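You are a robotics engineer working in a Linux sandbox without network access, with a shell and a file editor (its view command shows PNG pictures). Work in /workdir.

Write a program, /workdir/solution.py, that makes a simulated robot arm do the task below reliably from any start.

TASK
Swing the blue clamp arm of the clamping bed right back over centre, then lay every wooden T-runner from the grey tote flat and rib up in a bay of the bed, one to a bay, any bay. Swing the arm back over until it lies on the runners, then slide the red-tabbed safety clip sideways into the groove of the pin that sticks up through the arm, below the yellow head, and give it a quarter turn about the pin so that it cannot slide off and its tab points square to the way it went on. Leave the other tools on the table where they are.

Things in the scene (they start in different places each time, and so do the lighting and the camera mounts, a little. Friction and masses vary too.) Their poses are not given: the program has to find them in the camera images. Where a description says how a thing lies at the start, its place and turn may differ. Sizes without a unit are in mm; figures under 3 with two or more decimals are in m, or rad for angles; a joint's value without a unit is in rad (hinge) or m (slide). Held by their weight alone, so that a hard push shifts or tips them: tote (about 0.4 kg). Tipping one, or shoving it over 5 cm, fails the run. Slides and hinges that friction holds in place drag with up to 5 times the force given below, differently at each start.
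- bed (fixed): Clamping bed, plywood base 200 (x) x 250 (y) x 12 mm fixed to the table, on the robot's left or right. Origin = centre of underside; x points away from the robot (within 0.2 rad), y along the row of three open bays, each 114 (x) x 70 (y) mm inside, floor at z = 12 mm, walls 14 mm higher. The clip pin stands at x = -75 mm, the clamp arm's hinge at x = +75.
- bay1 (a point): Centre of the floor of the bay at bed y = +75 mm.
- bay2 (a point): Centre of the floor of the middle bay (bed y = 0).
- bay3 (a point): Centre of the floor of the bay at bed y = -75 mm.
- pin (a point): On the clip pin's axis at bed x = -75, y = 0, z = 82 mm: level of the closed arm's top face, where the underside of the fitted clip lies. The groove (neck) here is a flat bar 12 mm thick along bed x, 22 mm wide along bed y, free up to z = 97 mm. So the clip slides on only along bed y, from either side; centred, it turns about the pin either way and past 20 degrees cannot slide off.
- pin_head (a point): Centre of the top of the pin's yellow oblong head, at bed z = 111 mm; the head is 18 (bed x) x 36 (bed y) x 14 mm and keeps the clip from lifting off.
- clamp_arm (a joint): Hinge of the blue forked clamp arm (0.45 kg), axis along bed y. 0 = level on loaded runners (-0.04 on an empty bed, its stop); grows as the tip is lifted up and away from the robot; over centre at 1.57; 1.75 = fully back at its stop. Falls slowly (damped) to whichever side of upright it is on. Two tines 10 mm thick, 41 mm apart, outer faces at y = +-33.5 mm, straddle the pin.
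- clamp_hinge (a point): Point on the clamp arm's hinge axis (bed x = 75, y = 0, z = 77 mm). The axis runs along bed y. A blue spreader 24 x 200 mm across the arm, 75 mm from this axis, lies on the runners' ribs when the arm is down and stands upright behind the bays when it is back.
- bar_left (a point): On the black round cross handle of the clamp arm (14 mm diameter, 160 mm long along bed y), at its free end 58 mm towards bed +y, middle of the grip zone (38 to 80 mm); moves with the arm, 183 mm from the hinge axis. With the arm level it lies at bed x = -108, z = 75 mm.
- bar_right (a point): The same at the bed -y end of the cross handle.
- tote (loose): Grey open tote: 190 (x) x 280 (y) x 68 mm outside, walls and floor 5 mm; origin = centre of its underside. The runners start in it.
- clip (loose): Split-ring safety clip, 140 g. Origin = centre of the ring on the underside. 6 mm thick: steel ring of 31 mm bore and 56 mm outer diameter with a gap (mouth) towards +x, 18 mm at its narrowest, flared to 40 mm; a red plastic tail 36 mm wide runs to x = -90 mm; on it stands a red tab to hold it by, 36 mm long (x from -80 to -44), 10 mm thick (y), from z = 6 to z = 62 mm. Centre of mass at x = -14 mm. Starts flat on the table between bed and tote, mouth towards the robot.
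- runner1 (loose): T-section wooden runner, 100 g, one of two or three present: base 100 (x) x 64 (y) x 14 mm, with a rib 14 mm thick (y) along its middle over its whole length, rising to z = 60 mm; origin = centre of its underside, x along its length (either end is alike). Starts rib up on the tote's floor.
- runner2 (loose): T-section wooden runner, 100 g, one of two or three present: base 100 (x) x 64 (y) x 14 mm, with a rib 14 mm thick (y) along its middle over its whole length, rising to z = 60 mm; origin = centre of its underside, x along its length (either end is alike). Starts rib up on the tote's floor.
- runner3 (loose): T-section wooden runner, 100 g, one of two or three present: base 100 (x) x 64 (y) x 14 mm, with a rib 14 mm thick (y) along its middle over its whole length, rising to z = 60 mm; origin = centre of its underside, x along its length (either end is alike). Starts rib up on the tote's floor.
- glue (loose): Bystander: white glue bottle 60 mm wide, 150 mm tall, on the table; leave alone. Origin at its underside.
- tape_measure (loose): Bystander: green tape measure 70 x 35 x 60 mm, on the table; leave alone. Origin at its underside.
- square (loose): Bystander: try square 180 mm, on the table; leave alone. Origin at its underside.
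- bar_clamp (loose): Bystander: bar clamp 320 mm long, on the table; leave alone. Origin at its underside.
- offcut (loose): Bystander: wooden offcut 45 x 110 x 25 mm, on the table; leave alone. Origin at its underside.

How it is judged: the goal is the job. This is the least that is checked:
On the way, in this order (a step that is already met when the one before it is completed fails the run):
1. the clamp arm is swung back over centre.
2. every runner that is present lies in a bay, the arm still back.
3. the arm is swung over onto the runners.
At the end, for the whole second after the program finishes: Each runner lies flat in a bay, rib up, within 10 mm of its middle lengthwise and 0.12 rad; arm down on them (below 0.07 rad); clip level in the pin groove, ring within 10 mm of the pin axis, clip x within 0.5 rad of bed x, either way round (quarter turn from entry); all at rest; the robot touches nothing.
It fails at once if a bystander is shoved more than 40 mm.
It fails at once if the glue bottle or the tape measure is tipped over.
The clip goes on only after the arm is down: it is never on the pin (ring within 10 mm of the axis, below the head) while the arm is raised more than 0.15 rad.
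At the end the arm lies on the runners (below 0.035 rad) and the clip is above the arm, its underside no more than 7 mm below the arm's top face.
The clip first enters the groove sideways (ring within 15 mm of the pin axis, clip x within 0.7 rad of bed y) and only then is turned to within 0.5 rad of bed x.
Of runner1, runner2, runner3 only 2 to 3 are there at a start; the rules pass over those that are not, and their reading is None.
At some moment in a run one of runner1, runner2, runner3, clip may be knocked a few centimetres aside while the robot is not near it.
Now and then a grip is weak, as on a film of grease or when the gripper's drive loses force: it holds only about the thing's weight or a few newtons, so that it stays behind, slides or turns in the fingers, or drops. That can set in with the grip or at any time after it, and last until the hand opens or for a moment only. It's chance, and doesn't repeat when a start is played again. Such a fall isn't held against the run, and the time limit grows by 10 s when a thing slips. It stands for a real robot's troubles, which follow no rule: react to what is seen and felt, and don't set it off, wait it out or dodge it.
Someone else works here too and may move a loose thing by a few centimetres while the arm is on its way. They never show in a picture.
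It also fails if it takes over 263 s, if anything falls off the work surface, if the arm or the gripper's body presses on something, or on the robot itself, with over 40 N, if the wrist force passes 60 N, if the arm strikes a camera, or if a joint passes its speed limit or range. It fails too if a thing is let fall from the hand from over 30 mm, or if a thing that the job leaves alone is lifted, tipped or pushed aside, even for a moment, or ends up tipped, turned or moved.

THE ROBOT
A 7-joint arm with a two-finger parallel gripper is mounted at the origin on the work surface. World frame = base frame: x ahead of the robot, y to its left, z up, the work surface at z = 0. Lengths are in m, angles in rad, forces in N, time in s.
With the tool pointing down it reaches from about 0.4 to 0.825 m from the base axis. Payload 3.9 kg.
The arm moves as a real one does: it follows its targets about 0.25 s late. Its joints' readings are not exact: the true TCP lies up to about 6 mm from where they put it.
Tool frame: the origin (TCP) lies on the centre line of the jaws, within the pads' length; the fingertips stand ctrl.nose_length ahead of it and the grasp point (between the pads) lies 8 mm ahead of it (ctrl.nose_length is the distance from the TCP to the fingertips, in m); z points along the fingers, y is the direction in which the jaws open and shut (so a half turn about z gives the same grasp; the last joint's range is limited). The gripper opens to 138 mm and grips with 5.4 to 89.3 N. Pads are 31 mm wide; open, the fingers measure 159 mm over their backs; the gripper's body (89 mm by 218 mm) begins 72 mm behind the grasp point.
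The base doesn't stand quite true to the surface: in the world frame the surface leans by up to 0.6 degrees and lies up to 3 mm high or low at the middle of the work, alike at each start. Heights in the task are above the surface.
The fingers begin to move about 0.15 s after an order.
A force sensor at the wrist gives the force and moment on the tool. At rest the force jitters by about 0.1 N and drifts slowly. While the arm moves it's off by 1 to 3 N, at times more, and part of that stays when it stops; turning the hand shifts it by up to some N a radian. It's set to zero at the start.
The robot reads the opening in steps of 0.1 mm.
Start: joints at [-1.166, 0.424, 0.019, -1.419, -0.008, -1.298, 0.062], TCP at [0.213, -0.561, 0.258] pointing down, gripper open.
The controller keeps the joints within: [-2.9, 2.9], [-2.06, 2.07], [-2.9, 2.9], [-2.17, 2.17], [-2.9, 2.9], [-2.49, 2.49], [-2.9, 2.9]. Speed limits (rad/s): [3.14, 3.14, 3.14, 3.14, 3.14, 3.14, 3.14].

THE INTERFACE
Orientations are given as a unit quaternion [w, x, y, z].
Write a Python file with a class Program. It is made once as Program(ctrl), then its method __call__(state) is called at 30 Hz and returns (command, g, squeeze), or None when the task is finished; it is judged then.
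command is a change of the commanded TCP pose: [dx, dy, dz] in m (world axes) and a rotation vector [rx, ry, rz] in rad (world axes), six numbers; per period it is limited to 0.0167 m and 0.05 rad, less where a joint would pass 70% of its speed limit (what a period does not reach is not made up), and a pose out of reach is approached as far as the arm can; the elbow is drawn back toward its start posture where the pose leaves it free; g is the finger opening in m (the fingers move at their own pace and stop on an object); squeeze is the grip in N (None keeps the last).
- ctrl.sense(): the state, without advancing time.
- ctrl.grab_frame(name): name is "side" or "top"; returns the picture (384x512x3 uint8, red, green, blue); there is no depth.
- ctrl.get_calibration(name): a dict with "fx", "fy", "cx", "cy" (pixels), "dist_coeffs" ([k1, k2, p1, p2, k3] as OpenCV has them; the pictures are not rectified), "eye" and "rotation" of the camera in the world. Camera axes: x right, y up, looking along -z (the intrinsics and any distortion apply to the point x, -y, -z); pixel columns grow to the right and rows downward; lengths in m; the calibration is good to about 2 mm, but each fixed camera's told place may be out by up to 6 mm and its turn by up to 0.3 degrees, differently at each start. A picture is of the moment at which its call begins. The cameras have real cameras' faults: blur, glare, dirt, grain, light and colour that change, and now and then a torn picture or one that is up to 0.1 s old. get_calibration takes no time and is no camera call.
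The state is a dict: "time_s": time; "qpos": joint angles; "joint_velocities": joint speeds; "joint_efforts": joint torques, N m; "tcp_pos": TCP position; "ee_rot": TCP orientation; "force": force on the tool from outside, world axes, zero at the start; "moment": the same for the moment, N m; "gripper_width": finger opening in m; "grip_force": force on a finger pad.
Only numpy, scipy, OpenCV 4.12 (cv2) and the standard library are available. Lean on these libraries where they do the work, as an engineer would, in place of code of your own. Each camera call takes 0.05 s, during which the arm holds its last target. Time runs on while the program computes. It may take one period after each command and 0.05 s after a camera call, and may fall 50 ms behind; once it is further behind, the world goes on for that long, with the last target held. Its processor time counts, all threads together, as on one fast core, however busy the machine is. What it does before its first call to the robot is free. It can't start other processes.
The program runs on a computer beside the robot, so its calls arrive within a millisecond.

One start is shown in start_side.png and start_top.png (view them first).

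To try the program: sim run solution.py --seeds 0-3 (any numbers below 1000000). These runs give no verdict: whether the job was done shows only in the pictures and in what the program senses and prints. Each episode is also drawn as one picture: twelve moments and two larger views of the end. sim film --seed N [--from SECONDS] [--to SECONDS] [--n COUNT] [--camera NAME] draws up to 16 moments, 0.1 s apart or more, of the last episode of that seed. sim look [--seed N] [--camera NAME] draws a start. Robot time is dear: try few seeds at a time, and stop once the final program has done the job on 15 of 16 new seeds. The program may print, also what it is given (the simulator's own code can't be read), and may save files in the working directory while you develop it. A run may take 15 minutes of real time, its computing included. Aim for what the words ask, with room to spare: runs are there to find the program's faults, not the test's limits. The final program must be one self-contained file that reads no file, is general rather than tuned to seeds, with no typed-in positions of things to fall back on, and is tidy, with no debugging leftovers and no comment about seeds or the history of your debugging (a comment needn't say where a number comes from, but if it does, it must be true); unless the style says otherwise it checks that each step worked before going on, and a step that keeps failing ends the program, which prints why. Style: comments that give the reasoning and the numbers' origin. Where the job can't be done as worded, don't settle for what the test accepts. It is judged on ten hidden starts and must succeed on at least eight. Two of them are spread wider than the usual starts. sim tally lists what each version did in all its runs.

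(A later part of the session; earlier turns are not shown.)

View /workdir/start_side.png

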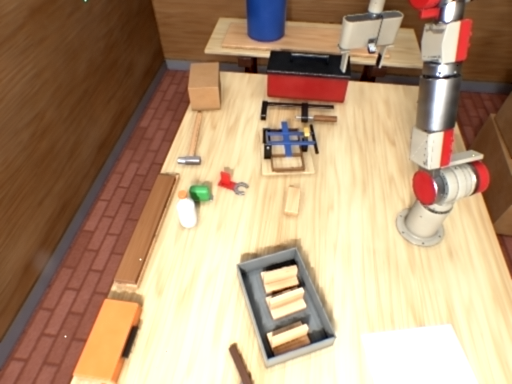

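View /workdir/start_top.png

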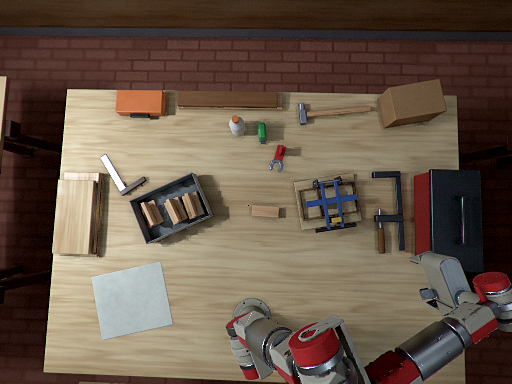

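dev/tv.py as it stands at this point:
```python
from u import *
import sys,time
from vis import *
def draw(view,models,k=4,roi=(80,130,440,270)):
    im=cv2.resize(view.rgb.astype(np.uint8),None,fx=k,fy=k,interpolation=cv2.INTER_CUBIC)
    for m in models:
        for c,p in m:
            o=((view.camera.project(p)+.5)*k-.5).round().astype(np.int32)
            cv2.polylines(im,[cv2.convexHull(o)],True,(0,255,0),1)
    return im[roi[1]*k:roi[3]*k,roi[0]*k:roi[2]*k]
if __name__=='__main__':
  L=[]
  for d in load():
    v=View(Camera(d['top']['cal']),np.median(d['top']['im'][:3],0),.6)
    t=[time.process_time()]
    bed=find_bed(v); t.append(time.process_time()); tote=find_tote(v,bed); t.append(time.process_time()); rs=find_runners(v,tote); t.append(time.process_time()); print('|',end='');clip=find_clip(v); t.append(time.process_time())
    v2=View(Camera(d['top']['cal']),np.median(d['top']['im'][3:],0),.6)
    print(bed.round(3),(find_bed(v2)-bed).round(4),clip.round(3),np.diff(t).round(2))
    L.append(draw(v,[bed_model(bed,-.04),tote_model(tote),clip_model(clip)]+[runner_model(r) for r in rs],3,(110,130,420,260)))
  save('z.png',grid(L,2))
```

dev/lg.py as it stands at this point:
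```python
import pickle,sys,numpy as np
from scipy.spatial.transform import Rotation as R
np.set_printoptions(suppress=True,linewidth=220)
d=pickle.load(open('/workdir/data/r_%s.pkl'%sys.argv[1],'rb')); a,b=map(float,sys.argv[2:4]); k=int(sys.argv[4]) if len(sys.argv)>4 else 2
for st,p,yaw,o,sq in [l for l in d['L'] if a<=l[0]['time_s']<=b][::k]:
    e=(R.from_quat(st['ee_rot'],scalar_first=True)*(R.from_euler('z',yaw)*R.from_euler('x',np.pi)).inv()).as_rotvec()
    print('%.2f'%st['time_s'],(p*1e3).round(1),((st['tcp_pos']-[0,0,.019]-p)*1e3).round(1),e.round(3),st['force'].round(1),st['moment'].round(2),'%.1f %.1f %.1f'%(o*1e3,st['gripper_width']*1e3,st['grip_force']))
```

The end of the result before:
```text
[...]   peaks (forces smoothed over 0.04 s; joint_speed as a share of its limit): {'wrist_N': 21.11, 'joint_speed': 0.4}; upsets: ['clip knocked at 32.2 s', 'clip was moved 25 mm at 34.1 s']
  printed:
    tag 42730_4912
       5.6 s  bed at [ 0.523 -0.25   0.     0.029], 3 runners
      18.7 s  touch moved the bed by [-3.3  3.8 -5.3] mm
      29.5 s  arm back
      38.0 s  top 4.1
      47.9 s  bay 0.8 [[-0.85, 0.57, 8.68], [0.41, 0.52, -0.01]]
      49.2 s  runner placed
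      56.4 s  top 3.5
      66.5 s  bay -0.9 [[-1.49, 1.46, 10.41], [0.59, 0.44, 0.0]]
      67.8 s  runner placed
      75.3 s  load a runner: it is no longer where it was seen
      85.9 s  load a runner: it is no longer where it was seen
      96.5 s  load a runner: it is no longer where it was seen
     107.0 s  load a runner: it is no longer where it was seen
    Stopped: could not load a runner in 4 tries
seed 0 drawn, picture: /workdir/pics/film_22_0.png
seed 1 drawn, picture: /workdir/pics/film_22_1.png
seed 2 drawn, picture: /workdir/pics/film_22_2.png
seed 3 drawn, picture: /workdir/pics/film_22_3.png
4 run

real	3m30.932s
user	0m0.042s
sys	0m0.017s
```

```bash
cd /workdir/dev; cat > lv.py <<'E'
from tv import *
d=pickle.load(open('/workdir/data/r_%s.pkl'%sys.argv[1],'rb'))
L=[]
for t,n,im in d['V']:
    im=cv2.resize(im[90:300,80:450] if n=='top' else im[100:310+0,80:450],None,fx=1.6,fy=1.6,interpolation=cv2.INTER_CUBIC)
    cv2.putText(im,'%.0f'%t,(5,20),0,.7,(255,255,0),2); L.append(im)
save(sys.argv[2],grid(L,3))
E
python3 lv.py 40125_3749 a.png; python3 lv.py 42730_4912 b.png;  python3 lg.py 40125_3749 59.5 63 2;  python3 lg.py 39848_4533 42.5 45.5 2; python3 lg.py 40066_1666 79.5 82.5 2
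```

View /workdir/pics/a.png

View /workdir/pics/b.png

```text
59.50 [ 530.1 -354.7   68.3] [-0.5  0.3  0.7] [-0.    -0.001  0.   ] [ 0.6 -0.1  0.2] [ 0.02 -0.07 -0.01] 39.0 38.8 0.0
59.57 [ 530.1 -354.7   68.3] [-0.2  0.3  0.8] [-0.    -0.001  0.   ] [ 0.8  0.4 -0.1] [ 0.04 -0.06  0.01] 39.0 39.0 0.0
59.63 [ 530.1 -354.7   66.7] [-0.   0.2  2.4] [-0.    -0.001  0.   ] [ 0.8  0.4 -0. ] [ 0.04 -0.06  0.01] 39.0 39.0 0.0
59.70 [ 530.1 -354.7   65. ] [0.1 0.2 4. ] [-0.    -0.001  0.   ] [ 0.9  0.4 -0.1] [ 0.04 -0.06  0.01] 39.0 39.0 0.0
59.77 [ 530.1 -354.7   63.3] [0.2 0.2 5.6] [-0.    -0.001 -0.   ] [ 0.8  0.4 -0.2] [ 0.04 -0.07  0.02] 39.0 39.0 0.0
59.83 [ 530.1 -354.7   61.7] [0.3 0.1 7.2] [-0.    -0.001 -0.   ] [ 0.7  0.3 -0. ] [ 0.04 -0.05 -0.  ] 39.0 39.0 0.0
59.90 [ 530.1 -354.7   60. ] [ 0.9 -0.2  8.8] [-0.001 -0.002 -0.   ] [ 1.1  0.4 -0.3] [ 0.04 -0.03 -0.  ] 39.0 39.0 0.0
59.97 [ 530.1 -354.7   58.3] [ 2.  -0.9 10.5] [-0.003 -0.006  0.   ] [ 0.8 -0.3  0.1] [ 0.04 -0.08  0.  ] 39.0 39.0 0.0
60.03 [ 530.1 -354.7   56.7] [ 3.  -1.5 11.6] [-0.005 -0.008  0.   ] [ 1.   0.2 -0.1] [ 0.01 -0.08  0.  ] 39.0 39.0 0.0
60.10 [ 530.1 -354.7   55. ] [ 3.7 -1.8 11.7] [-0.005 -0.009  0.   ] [ 1.2 -0.3 -0.1] [ 0.05 -0.04 -0.  ] 39.0 39.0 0.0
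60.17 [ 530.1 -354.7   53.3] [ 3.8 -1.9 11. ] [-0.005 -0.009  0.   ] [ 1.9 -0.1  0.1] [ 0.01 -0.08  0.01] 39.0 39.0 0.0
60.23 [ 530.1 -354.7   51.7] [ 2.7 -1.2  9.8] [-0.003 -0.006  0.   ] [1.3 1.3 0.2] [ 0.03 -0.05 -0.02] 39.0 39.0 0.0
60.30 [ 530.1 -354.7   50. ] [ 1.6 -0.6  8.8] [-0.002 -0.003  0.   ] [0.9 0.7 0.3] [ 0.04 -0.04  0.  ] 39.0 39.0 0.0
60.37 [ 530.1 -354.7   48.3] [ 1.3 -0.4  8.1] [-0.001 -0.002  0.   ] [0.7 0.4 0.1] [ 0.02 -0.06  0.  ] 39.0 39.0 0.0
60.43 [ 530.1 -354.7   46.7] [ 0.9 -0.2  7.7] [-0.001 -0.001  0.   ] [0.7 0.5 0.1] [ 0.   -0.06 -0.  ] 39.0 39.0 0.0
60.50 [ 530.1 -354.7   45. ] [ 0.7 -0.1  7.3] [-0.001 -0.001  0.   ] [0.6 0.6 0.1] [ 0.04 -0.07 -0.  ] 39.0 39.0 0.0
60.57 [ 530.1 -354.7   43.3] [ 0.6 -0.   7.1] [-0.    -0.001  0.   ] [ 0.9 -0.1 -0.3] [ 0.04 -0.07  0.01] 39.0 39.0 0.0
60.63 [ 530.1 -354.7   41.7] [0.5 0.  7. ] [-0. -0.  0.] [1.  0.6 0.2] [ 0.03 -0.08 -0.  ] 39.0 39.0 0.0
60.70 [ 530.1 -354.7   40. ] [0.4 0.1 6.9] [-0. -0.  0.] [ 0.9  0.1 -0. ] [ 0.03 -0.08  0.  ] 39.0 39.0 0.0
60.77 [ 530.1 -354.7   38.3] [0.4 0.1 6.9] [-0. -0.  0.] [ 0.6 -0.1  0.5] [ 0.02 -0.06  0.02] 39.0 39.0 0.0
60.83 [ 530.1 -354.7   36.7] [0.3 0.1 6.8] [-0. -0.  0.] [1.2 0.2 0.3] [ 0.02 -0.07 -0.  ] 39.0 39.0 0.0
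60.90 [ 530.1 -354.7   35. ] [0.3 0.1 6.8] [-0. -0.  0.] [1.5 0.3 0.4] [ 0.01 -0.07 -0.  ] 39.0 39.0 0.0
60.97 [ 530.1 -354.7   33.3] [0.3 0.1 6.8] [-0. -0.  0.] [1.2 0.3 0.4] [ 0.02 -0.08  0.  ] 39.0 39.0 0.0
61.03 [ 530.1 -354.7   31.7] [0.3 0.2 6.8] [-0. -0.  0.] [ 1.1 -0.   0.1] [ 0.04 -0.07  0.  ] 39.0 39.0 0.0
61.10 [ 530.1 -354.7   30.5] [0.3 0.2 6.3] [-0. -0.  0.] [1.  0.2 0.1] [ 0.03 -0.06  0.  ] 39.0 39.0 0.0
61.17 [ 530.1 -354.7   30.5] [0.3 0.2 4.7] [-0. -0.  0.] [0.4 0.3 0. ] [ 0.02 -0.06 -0.02] 39.0 39.0 0.0
61.23 [ 530.1 -354.7   30.5] [0.3 0.2 3.1] [-0.  0.  0.] [ 1.3  0.1 -0.1] [ 0.03 -0.06 -0.  ] 39.0 39.0 0.0
61.30 [ 530.1 -354.7   30.5] [0.2 0.2 1.9] [ 0.  0. -0.] [ 0.9  0.2 -0.1] [ 0.03 -0.05 -0.  ] 39.0 39.0 0.0
61.37 [ 530.1 -354.7   30.5] [0.2 0.2 1.2] [0. 0. 0.] [1.  0.4 0.4] [ 0.02 -0.07  0.02] 39.0 39.0 0.0
61.43 [ 530.1 -354.7   30.5] [0.3 0.2 0.7] [-0. -0.  0.] [0.5 0.1 0.5] [ 0.03 -0.06  0.01] 36.3 39.0 0.0
61.50 [ 530.1 -354.7   30.5] [0.3 0.2 0.5] [-0. -0.  0.] [0.8 0.1 0.4] [ 0.04 -0.06  0.02] 31.0 39.0 0.0
61.57 [ 530.1 -354.7   30.5] [0.3 0.2 0.3] [-0. -0.  0.] [0.7 0.4 0.1] [ 0.05 -0.07  0.01] 25.6 39.0 0.0
61.63 [ 530.1 -354.7   30.5] [0.3 0.2 0.2] [-0. -0.  0.] [0.7 0.4 0.2] [ 0.03 -0.07 -0.01] 20.3 36.5 0.0
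61.70 [ 530.1 -354.7   30.5] [0.3 0.2 0.2] [-0. -0.  0.] [ 0.8  0.4 -0. ] [ 0.02 -0.06 -0.  ] 15.0 31.9 0.0
61.77 [ 530.1 -354.7   30.5] [0.3 0.2 0.1] [-0. -0.  0.] [0.7 0.4 0.1] [ 0.03 -0.06 -0.01] 9.6 26.8 0.0
61.83 [ 530.1 -354.7   30.5] [0.2 0.2 0. ] [-0.  0.  0.] [0.7 0.5 0.2] [0.04 0.01 0.02] 4.3 21.4 0.2
61.90 [ 530.1 -354.7   30.5] [ 0.1  0.1 -0.1] [-0.  0. -0.] [0.7 0.6 0.4] [ 0.03  0.01 -0.  ] 0.0 16.1 0.3
61.97 [ 530.1 -354.7   30.5] [ 0.1  0.1 -0.1] [-0.  0.  0.] [0.7 0.6 0.3] [0.01 0.02 0.  ] 0.0 13.8 60.0
62.03 [ 530.1 -354.7   30.5] [ 0.1  0.1 -0.1] [-0.     0.001  0.   ] [0.5 0.5 0.8] [ 0.05  0.06 -0.01] 0.0 13.8 60.0
62.10 [ 530.1 -354.7   30.9] [ 0.1  0.1 -0.5] [-0.     0.001 -0.   ] [0.4 0.5 1.1] [ 0.02  0.1  -0.  ] 0.0 13.8 60.0
62.17 [ 530.1 -354.7   34.4] [ 0.2  0.1 -4. ] [-0.  0. -0.] [0.5 0.4 1.1] [0.03 0.09 0.01] 0.0 13.9 8.0
62.23 [ 530.1 -354.7   41.2] [  0.2   0.1 -10.9] [ 0.  0. -0.] [0.7 0.3 0.2] [0.01 0.01 0.02] 0.0 14.0 2.3
62.30 [ 530.1 -354.7   50.9] [  0.4   0.1 -20.6] [ 0.  0. -0.] [0.8 0.3 0.2] [0.02 0.01 0.02] 0.0 14.0 2.1
62.37 [ 530.1 -354.7   63. ] [  0.2   0.3 -32.7] [0.001 0.001 0.   ] [1.1 0.2 0.1] [-0.   -0.06  0.  ] 0.0 14.0 2.1
62.43 [ 530.1 -354.7   76.7] [ -0.9   1.3 -44.7] [0.003 0.004 0.   ] [ 2.3  1.  -1.1] [-0.02 -0.21 -0.01] 0.0 14.0 2.1
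62.50 [ 530.1 -354.7   91.4] [ -4.5   3.6 -53.2] [ 0.008  0.013 -0.   ] [ 1.   1.2 -0.9] [ 0.06 -0.1  -0.01] 0.0 14.0 2.1
62.57 [ 530.1 -354.7  106.2] [ -4.8   3.7 -57.4] [0.009 0.014 0.003] [ 0.2 -1.  -0.4] [ 0.05  0.01 -0.02] 0.0 14.0 2.1
62.63 [ 530.1 -354.7  120.2] [ -3.1   2.1 -58.4] [0.005 0.009 0.002] [0.3 0.3 0.4] [ 0.02 -0.09 -0.  ] 0.0 9.6 0.0
62.70 [ 530.1 -354.7  126.7] [ -1.5   1.1 -51.7] [0.003 0.005 0.002] [ 2.   1.2 -0.5] [ 0.   -0.09 -0.01] 40.0 2.3 0.0
62.77 [ 530.1 -354.7  126.7] [ -0.5   0.7 -38.3] [0.001 0.002 0.002] [ 2.6 -1.6  0.8] [ 0.02 -0.08  0.  ] 40.0 0.6 0.0
62.83 [ 530.1 -354.7  126.7] [ -0.1   0.3 -25.7] [0.    0.001 0.002] [ 1.  -0.8  0.8] [ 0.02 -0.06 -0.01] 40.0 0.5 0.0
62.90 [ 530.1 -354.7  126.7] [ -0.    0.2 -16.5] [-0.     0.     0.001] [1.  1.  1.6] [ 0.01 -0.06  0.  ] 40.0 6.3 0.0
62.97 [ 530.1 -354.7  126.7] [ -0.2   0.4 -10.6] [0.    0.001 0.001] [0.2 0.9 0.5] [ 0.04 -0.06  0.01] 40.0 21.4 0.0
42.52 [ 496.2 -114.8   58.5] [ 4.  -0.3 11.5] [-0.001 -0.01   0.   ] [0.9 0.4 0.5] [ 0.01 -0.07 -0.01] 47.5 47.5 0.0
42.59 [ 496.2 -114.8   56.8] [ 4.6 -0.4 11.3] [-0.002 -0.011  0.   ] [0.9 0.1 0.4] [ 0.01 -0.08  0.01] 47.5 47.5 0.0
42.66 [ 496.2 -114.8   55.2] [ 4.  -0.4 10.3] [-0.001 -0.01   0.   ] [ 0.6 -0.9 -0.5] [ 0.04 -0.07 -0.01] 47.5 47.5 0.0
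42.73 [ 496.2 -114.8   53.5] [ 2.6 -0.1  9.3] [-0.001 -0.006  0.   ] [-0.3  0.6 -0.6] [ 0.05 -0.04 -0.  ] 47.5 47.5 0.0
42.79 [ 496.2 -114.8   51.8] [1.4 0.1 8.5] [-0.    -0.003  0.   ] [ 0.1  0.4 -0.2] [ 0.02 -0.05 -0.  ] 47.5 47.5 0.0
42.86 [ 496.2 -114.8   50.2] [0.8 0.2 7.9] [ 0.    -0.001 -0.   ] [0.4 0.2 0.2] [ 0.03 -0.05 -0.02] 47.5 47.5 0.0
42.92 [ 496.2 -114.8   48.5] [0.7 0.2 7.5] [ 0.    -0.001 -0.   ] [1.  0.2 0.2] [ 0.04 -0.07 -0.01] 47.5 47.5 0.0
42.99 [ 496.2 -114.8   46.8] [0.5 0.2 7.3] [ 0.    -0.001 -0.   ] [0.4 0.2 0.2] [ 0.05 -0.05  0.01] 47.5 47.5 0.0
43.06 [ 496.2 -114.8   45.2] [0.4 0.2 7.1] [ 0. -0. -0.] [0.5 0.6 0.3] [ 0.05 -0.06 -0.01] 47.5 47.5 0.0
43.12 [ 496.2 -114.8   43.5] [0.3 0.2 7. ] [ 0. -0. -0.] [0.4 0.3 0.9] [ 0.02 -0.07 -0.01] 47.5 47.5 0.0
43.19 [ 496.2 -114.8   41.8] [0.3 0.2 6.9] [ 0. -0. -0.] [0.6 0.1 0.8] [ 0.04 -0.07 -0.01] 47.5 47.5 0.0
43.26 [ 496.2 -114.8   40.2] [0.2 0.2 6.9] [ 0. -0. -0.] [0.7 0.7 0.3] [ 0.03 -0.07 -0.01] 47.5 47.5 0.0
43.33 [ 496.2 -114.8   38.5] [0.2 0.2 6.9] [ 0. -0. -0.] [0.2 0.6 0.2] [ 0.04 -0.06  0.  ] 47.5 47.5 0.0
43.39 [ 496.2 -114.8   36.8] [0.2 0.2 6.8] [ 0. -0. -0.] [0.8 0.3 0. ] [ 0.03 -0.05  0.  ] 47.5 47.5 0.0
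43.46 [ 496.2 -114.8   35.2] [0.2 0.2 6.8] [ 0. -0. -0.] [0.8 1.3 0. ] [ 0.04 -0.08  0.  ] 47.5 47.5 0.0
43.52 [ 496.2 -114.8   33.5] [0.2 0.2 6.8] [-0. -0. -0.] [0.7 0.8 0.7] [ 0.03 -0.06 -0.  ] 47.5 47.5 0.0
43.59 [ 496.2 -114.8   33.1] [0.2 0.1 5.6] [-0. -0. -0.] [0.5 0.3 0.3] [ 0.04 -0.07  0.  ] 47.5 47.5 0.0
43.66 [ 496.2 -114.8   33.1] [0.2 0.1 3.9] [-0.  0. -0.] [0.6 0.5 0.3] [ 0.03 -0.08  0.  ] 47.5 47.5 0.0
43.73 [ 496.2 -114.8   33.1] [0.1 0.1 2.5] [-0.  0. -0.] [0.3 0.8 0.3] [ 0.03 -0.04 -0.01] 47.5 47.5 0.0
43.79 [ 496.2 -114.8   33.1] [0.1 0.1 1.6] [-0.  0. -0.] [0.9 0.6 0.4] [ 0.02 -0.07 -0.01] 47.5 47.5 0.0
43.86 [ 496.2 -114.8   33.1] [0.1 0.1 1. ] [-0.  0. -0.] [0.7 0.4 0.1] [ 0.02 -0.07 -0.  ] 47.5 47.5 0.0
43.92 [ 496.2 -114.8   33.1] [0.2 0.2 0.6] [ 0. -0.  0.] [ 0.7  0.5 -0. ] [ 0.03 -0.07 -0.01] 42.2 47.5 0.0
43.99 [ 496.2 -114.8   33.1] [0.2 0.2 0.4] [ 0. -0.  0.] [0.7 0.3 0.1] [ 0.03 -0.07 -0.01] 36.8 47.5 0.0
44.06 [ 496.2 -114.8   33.1] [0.2 0.2 0.3] [ 0. -0.  0.] [0.4 0.4 0.2] [ 0.03 -0.08 -0.  ] 31.5 46.8 0.0
44.12 [ 496.2 -114.8   33.1] [0.2 0.3 0.2] [ 0. -0.  0.] [0.7 0.2 0.1] [ 0.04 -0.05 -0.01] 26.2 42.8 0.0
44.19 [ 496.2 -114.8   33.1] [0.2 0.2 0.2] [-0. -0.  0.] [0.5 0.3 0.1] [ 0.03 -0.06  0.  ] 20.8 37.9 0.0
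44.26 [ 496.2 -114.8   33.1] [0.2 0.2 0.2] [-0. -0.  0.] [ 0.6  0.4 -0. ] [ 0.03 -0.05  0.  ] 15.5 32.6 0.0
44.33 [ 496.2 -114.8   33.1] [0.2 0.2 0.1] [ 0. -0.  0.] [ 0.5  0.5 -0. ] [ 0.04 -0.07 -0.02] 10.2 27.4 0.0
44.39 [ 496.2 -114.8   33.1] [0.1 0.3 0.1] [0. 0. 0.] [0.3 0.5 0.2] [ 0.08 -0.04 -0.  ] 4.8 22.0 0.3
44.46 [ 496.2 -114.8   33.1] [0.1 0.4 0. ] [0. 0. 0.] [0.2 0.4 0.3] [ 0.1  -0.03 -0.  ] 0.0 16.6 0.3
44.52 [ 496.2 -114.8   33.1] [0.4 0.3 0.2] [ 0.    -0.001 -0.   ] [1.1 0.3 0.9] [ 0.15 -0.05  0.  ] 0.0 13.8 59.9
44.59 [ 496.2 -114.8   33.1] [0.3 0.2 0.2] [ 0.    -0.    -0.001] [0.8 0.9 0.8] [ 0.14 -0.11 -0.  ] 0.0 13.8 59.9
44.66 [ 496.2 -114.8   33.1] [0.2 0.1 0.1] [ 0.    -0.    -0.002] [0.6 1.2 0.5] [ 0.17 -0.09 -0.  ] 0.0 13.8 60.0
44.73 [ 496.2 -114.8   34.8] [ 0.2  0.1 -1.7] [ 0.    -0.    -0.002] [0.5 0.9 0.5] [ 0.16 -0.07 -0.  ] 0.0 13.9 6.0
44.79 [ 496.2 -114.8   39.9] [ 0.2  0.1 -6.8] [-0.     0.    -0.002] [0.5 0.7 0.1] [ 0.11 -0.05 -0.01] 0.0 14.0 3.0
44.86 [ 496.2 -114.8   48.1] [  0.2   0.1 -15. ] [-0.     0.    -0.002] [0.4 0.5 0. ] [ 0.08 -0.06 -0.02] 0.0 14.0 2.8
44.92 [ 496.2 -114.8   58.9] [  0.1   0.1 -25.7] [-0.     0.001 -0.002] [0.6 0.5 0.1] [ 0.1  -0.11  0.  ] 0.0 14.0 2.8
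44.99 [ 496.2 -114.8   71.7] [ -0.7   0.1 -37.5] [-0.     0.002 -0.001] [ 1.  -0.8 -2.4] [ 0.02 -0.18 -0.01] 0.0 14.0 2.8
45.06 [ 496.2 -114.8   85.8] [ -4.7   0.7 -46.9] [ 0.002  0.011 -0.001] [ 0.3 -0.6 -2.1] [-0.01 -0.04 -0.  ] 0.0 14.0 2.8
45.12 [ 496.2 -114.8  100.4] [ -6.8   1.4 -53.1] [ 0.004  0.018 -0.   ] [-0.3  1.2 -1.4] [ 0.04 -0.01  0.  ] 0.0 14.0 2.8
45.19 [ 496.2 -114.8  114.7] [ -4.4   1.1 -56.3] [ 0.003  0.012 -0.   ] [-0.6  0.2 -0.5] [ 0.09 -0.08 -0.01] 0.0 13.9 2.8
45.26 [ 496.2 -114.8  127.9] [ -2.    0.7 -57.5] [0.002 0.006 0.   ] [-1.5 -1.6  0.1] [ 0.02 -0.08 -0.02] 0.0 4.3 0.0
45.33 [ 496.2 -114.8  127.9] [ -1.4   0.9 -44.6] [0.002 0.004 0.001] [-1.   1.8 -1. ] [ 0.06 -0.07 -0.  ] 40.0 1.1 0.0
45.39 [ 496.2 -114.8  127.9] [ -1.2   0.9 -31.7] [0.002 0.004 0.001] [-0.6  1.2  0.4] [ 0.06 -0.05 -0.01] 40.0 0.5 0.0
45.46 [ 496.2 -114.8  127.9] [ -0.6   0.8 -21. ] [0.002 0.002 0.001] [0.5 1.1 1.2] [ 0.03 -0.09 -0.01] 40.0 1.5 0.0
79.50 [ 450.  -335.4   81.2] [ 1.8  3.2 17.9] [ 0.002 -0.002  0.002] [0.2 7.3 0.7] [ 1.6  -0.27  0.  ] 0.0 13.6 25.0
79.57 [ 449.6 -335.5   78.7] [ 1.4  3.2 16.9] [ 0.002 -0.002  0.002] [-0.   7.5  0.2] [ 1.62 -0.26  0.02] 0.0 13.6 25.0
79.63 [ 449.4 -335.5   76.4] [ 1.1  3.1 15.8] [ 0.002 -0.002  0.002] [0.4 6.9 0.6] [ 1.62 -0.26  0.02] 0.0 13.6 25.0
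79.70 [ 449.2 -335.5   74.4] [ 0.7  3.1 14.7] [ 0.002 -0.001  0.002] [1.3 7.2 0.9] [ 1.63 -0.25  0.01] 0.0 13.6 25.0
79.77 [ 449.1 -335.6   72.7] [ 0.5  3.1 13.6] [ 0.002 -0.001  0.002] [0.5 6.9 0.4] [ 1.64 -0.25  0.02] 0.0 13.6 25.0
79.83 [ 448.9 -335.6   71.2] [ 0.3  3.1 12.5] [ 0.002 -0.001  0.002] [ 0.2  7.3 -0.2] [ 1.66 -0.26  0.  ] 0.0 13.6 25.0
79.90 [ 448.9 -335.6   70.1] [ 0.1  3.1 11.4] [ 0.002 -0.001  0.002] [ 0.2  7.9 -0.2] [ 1.69 -0.28  0.01] 0.0 13.6 25.0
79.97 [ 448.8 -335.6   69.2] [-0.1  3.1 10.2] [ 0.002 -0.001  0.002] [ 0.   7.6 -0. ] [ 1.7  -0.29  0.01] 0.0 13.6 25.0
80.03 [ 448.8 -335.6   68.7] [-0.2  3.1  9. ] [ 0.002 -0.001  0.002] [ 0.6  7.9 -0.2] [ 1.71 -0.3   0.02] 0.0 13.6 25.0
80.10 [ 448.8 -335.6   68.4] [-0.3  3.1  7.9] [ 0.002 -0.001  0.002] [0.6 7.6 0.1] [ 1.75 -0.3  -0.  ] 0.0 13.6 25.0
80.17 [ 448.8 -335.6   68.3] [-0.4  3.1  6.7] [ 0.002 -0.001  0.002] [ 0.6  8.4 -0.2] [ 1.73 -0.32  0.02] 0.0 13.6 25.0
80.23 [ 448.8 -335.6   68.3] [-0.4  3.1  5.8] [ 0.002 -0.001  0.002] [ 0.5  8.3 -0.3] [ 1.74 -0.32  0.01] 0.0 13.6 25.0
80.30 [ 448.8 -335.6   68.3] [-0.5  3.1  5.2] [ 0.002 -0.001  0.002] [ 0.4  8.3 -0.2] [ 1.77 -0.34  0.02] 0.0 13.6 25.0
80.37 [ 448.8 -335.6   68.3] [-0.5  3.1  4.9] [ 0.002 -0.001  0.002] [ 0.6  8.4 -0. ] [ 1.8  -0.34  0.02] 0.0 13.6 25.0
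80.43 [ 448.2 -332.5   73. ] [0. 0. 0.] [ 0.002 -0.001  0.002] [ 0.3  8.2 -0.7] [ 1.81 -0.32  0.03] 0.0 13.6 25.0
80.50 [ 448.2 -332.5   73. ] [-0.   0.  -0.2] [ 0.002 -0.001  0.002] [ 0.8  8.3 -0.4] [ 1.79 -0.37  0.01] 0.0 13.6 25.0
80.57 [ 448.2 -332.5   73. ] [-0.   0.  -0.2] [ 0.002 -0.001  0.002] [ 1.1  7.8 -0.1] [ 1.71 -0.46  0.02] 0.0 13.6 25.0
80.63 [ 448.2 -332.5   72.1] [-0.   0.   0.7] [ 0.002 -0.002  0.002] [ 1.6  7.4 -0.3] [ 1.64 -0.57  0.01] 0.0 13.6 25.0
80.70 [ 448.2 -332.5   71.1] [-0.   0.   1.6] [ 0.002 -0.002  0.002] [ 1.8  7.2 -0.3] [ 1.6  -0.66  0.01] 0.0 13.6 25.0
80.77 [ 448.2 -332.5   70.2] [-0.   0.   2.4] [ 0.002 -0.002  0.002] [ 2.2  6.9 -0.3] [ 1.52 -0.76  0.02] 0.0 13.6 25.0
80.83 [ 448.2 -332.5   69.3] [-0.1  0.   3.3] [ 0.002 -0.002  0.002] [ 2.6  6.3 -0.4] [ 1.38 -0.81  0.02] 0.0 13.6 25.0
80.90 [ 448.2 -332.5   68.3] [-0.1  0.   4.2] [ 0.002 -0.002  0.002] [ 2.9  6.  -0.2] [ 1.32 -0.87  0.01] 0.0 13.6 25.0
80.97 [ 448.2 -332.5   67.4] [-0.1  0.1  4.9] [ 0.001 -0.002  0.002] [ 2.7  5.8 -0.5] [ 1.29 -0.86  0.  ] 0.0 13.6 25.0
81.03 [ 448.2 -332.5   66.5] [-0.1  0.1  5.6] [ 0.001 -0.003  0.002] [ 2.7  5.8 -0.2] [ 1.35 -0.83  0.02] 0.0 13.6 25.0
81.10 [ 448.2 -332.5   65.5] [-0.1  0.1  6.2] [ 0.001 -0.003  0.002] [ 2.7  5.8 -0.4] [ 1.37 -0.81  0.  ] 0.0 13.6 25.0
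81.17 [ 448.2 -332.5   64.6] [-0.1  0.1  6.9] [ 0.    -0.004  0.002] [ 2.4  5.9 -0. ] [ 1.42 -0.77  0.02] 0.0 13.6 25.0
81.23 [ 448.2 -332.5   63.7] [-0.2  0.1  7.5] [-0.    -0.004  0.002] [ 2.2  6.1 -0.2] [ 1.44 -0.75  0.02] 0.0 13.6 25.0
81.30 [ 448.2 -332.5   62.7] [-0.2  0.1  8.1] [-0.    -0.005  0.002] [2.2 5.9 0.2] [ 1.48 -0.71  0.02] 0.0 13.6 25.0
81.37 [ 448.2 -332.5   61.8] [-0.2  0.1  8.6] [-0.001 -0.005  0.002] [ 1.8  6.3 -0. ] [ 1.5  -0.66  0.01] 0.0 13.6 25.0
81.43 [ 448.2 -332.5   60.9] [-0.2  0.1  8.6] [-0.001 -0.005  0.002] [ 1.9  6.2 -0.2] [ 1.48 -0.68  0.02] 0.0 13.6 25.0
81.50 [ 448.2 -332.5   59.9] [-0.3  0.1  8.6] [-0.001 -0.005  0.002] [ 2.   6.7 -0.3] [ 1.5  -0.69  0.02] 0.0 13.6 25.0
81.57 [ 448.2 -332.5   59. ] [-0.3  0.1  8.7] [-0.001 -0.005  0.002] [2.1 7.  0.8] [ 1.52 -0.69  0.02] 0.0 13.6 25.0
81.63 [ 448.2 -332.5   58.1] [-0.3  0.1  8.7] [-0.001 -0.005  0.002] [2.  7.2 0.2] [ 1.54 -0.68  0.03] 0.0 13.6 25.0
81.70 [ 448.2 -332.5   57.1] [-0.3  0.1  8.7] [-0.001 -0.005  0.002] [1.8 7.1 0.2] [ 1.55 -0.68  0.02] 0.0 13.6 25.0
81.77 [ 448.2 -332.5   56.2] [-0.3  0.1  8.7] [-0.001 -0.005  0.002] [ 1.9  6.8 -0. ] [ 1.57 -0.69  0.03] 0.0 13.6 25.0
81.83 [ 448.2 -332.5   55.3] [-0.3  0.2  8.7] [-0.001 -0.005  0.002] [2.4 7.2 0.7] [ 1.6  -0.68  0.03] 0.0 13.6 25.0
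81.90 [ 448.2 -332.5   54.3] [-0.4  0.2  8.7] [-0.001 -0.005  0.002] [ 1.8  7.6 -0.6] [ 1.61 -0.69  0.04] 0.0 13.6 25.0
81.97 [ 448.2 -332.5   53.4] [-0.3  0.2  8.7] [-0.001 -0.005  0.002] [ 1.9  7.2 -0.2] [ 1.6  -0.7   0.03] 0.0 13.6 25.0
82.03 [ 448.2 -332.5   52.5] [-0.3  0.2  9. ] [-0.    -0.005  0.001] [1.2 7.8 3.3] [ 1.75 -0.45  0.01] 0.0 13.6 25.0
82.10 [ 448.2 -332.5   61.4] [-0.3  0.2 -0. ] [-0.    -0.005  0.001] [0.5 8.8 9.3] [ 1.95 -0.34  0.01] 0.0 13.6 25.0
82.17 [ 448.2 -332.5   61.4] [-0.3  0.2 -0.1] [-0.    -0.005  0.001] [ 0.1  9.1 10.8] [ 2.03 -0.28  0.01] 0.0 13.6 25.0
82.23 [ 448.2 -332.5   61.4] [-0.3  0.2 -0.1] [-0.    -0.005  0.001] [ 0.1  9.1 10.7] [ 1.99 -0.29 -0.  ] 0.0 13.6 25.0
82.30 [ 448.2 -332.5   61.4] [-0.3  0.2 -0. ] [-0.    -0.004  0.001] [1.6 8.  9.1] [ 1.75 -0.59 -0.  ] 50.0 13.6 25.0
82.37 [ 448.2 -332.5   61.4] [-0.4  0.2 -0. ] [-0.    -0.004  0.001] [2.9 6.8 7.9] [ 1.52 -0.87  0.01] 50.0 13.6 25.0
82.43 [ 448.2 -332.5   61.4] [-0.5 -0.1 -0.1] [-0.001 -0.003  0.001] [3.5 4.5 3.3] [ 0.37 -0.31 -0.01] 50.0 14.6 0.0
82.50 [ 448.2 -332.5   61.4] [-2.9 -2.9 -0.6] [-0.003 -0.002 -0.003] [ 0.6 -0.6 -0.3] [-0.04 -0.02 -0.  ] 50.0 26.4 0.0
```

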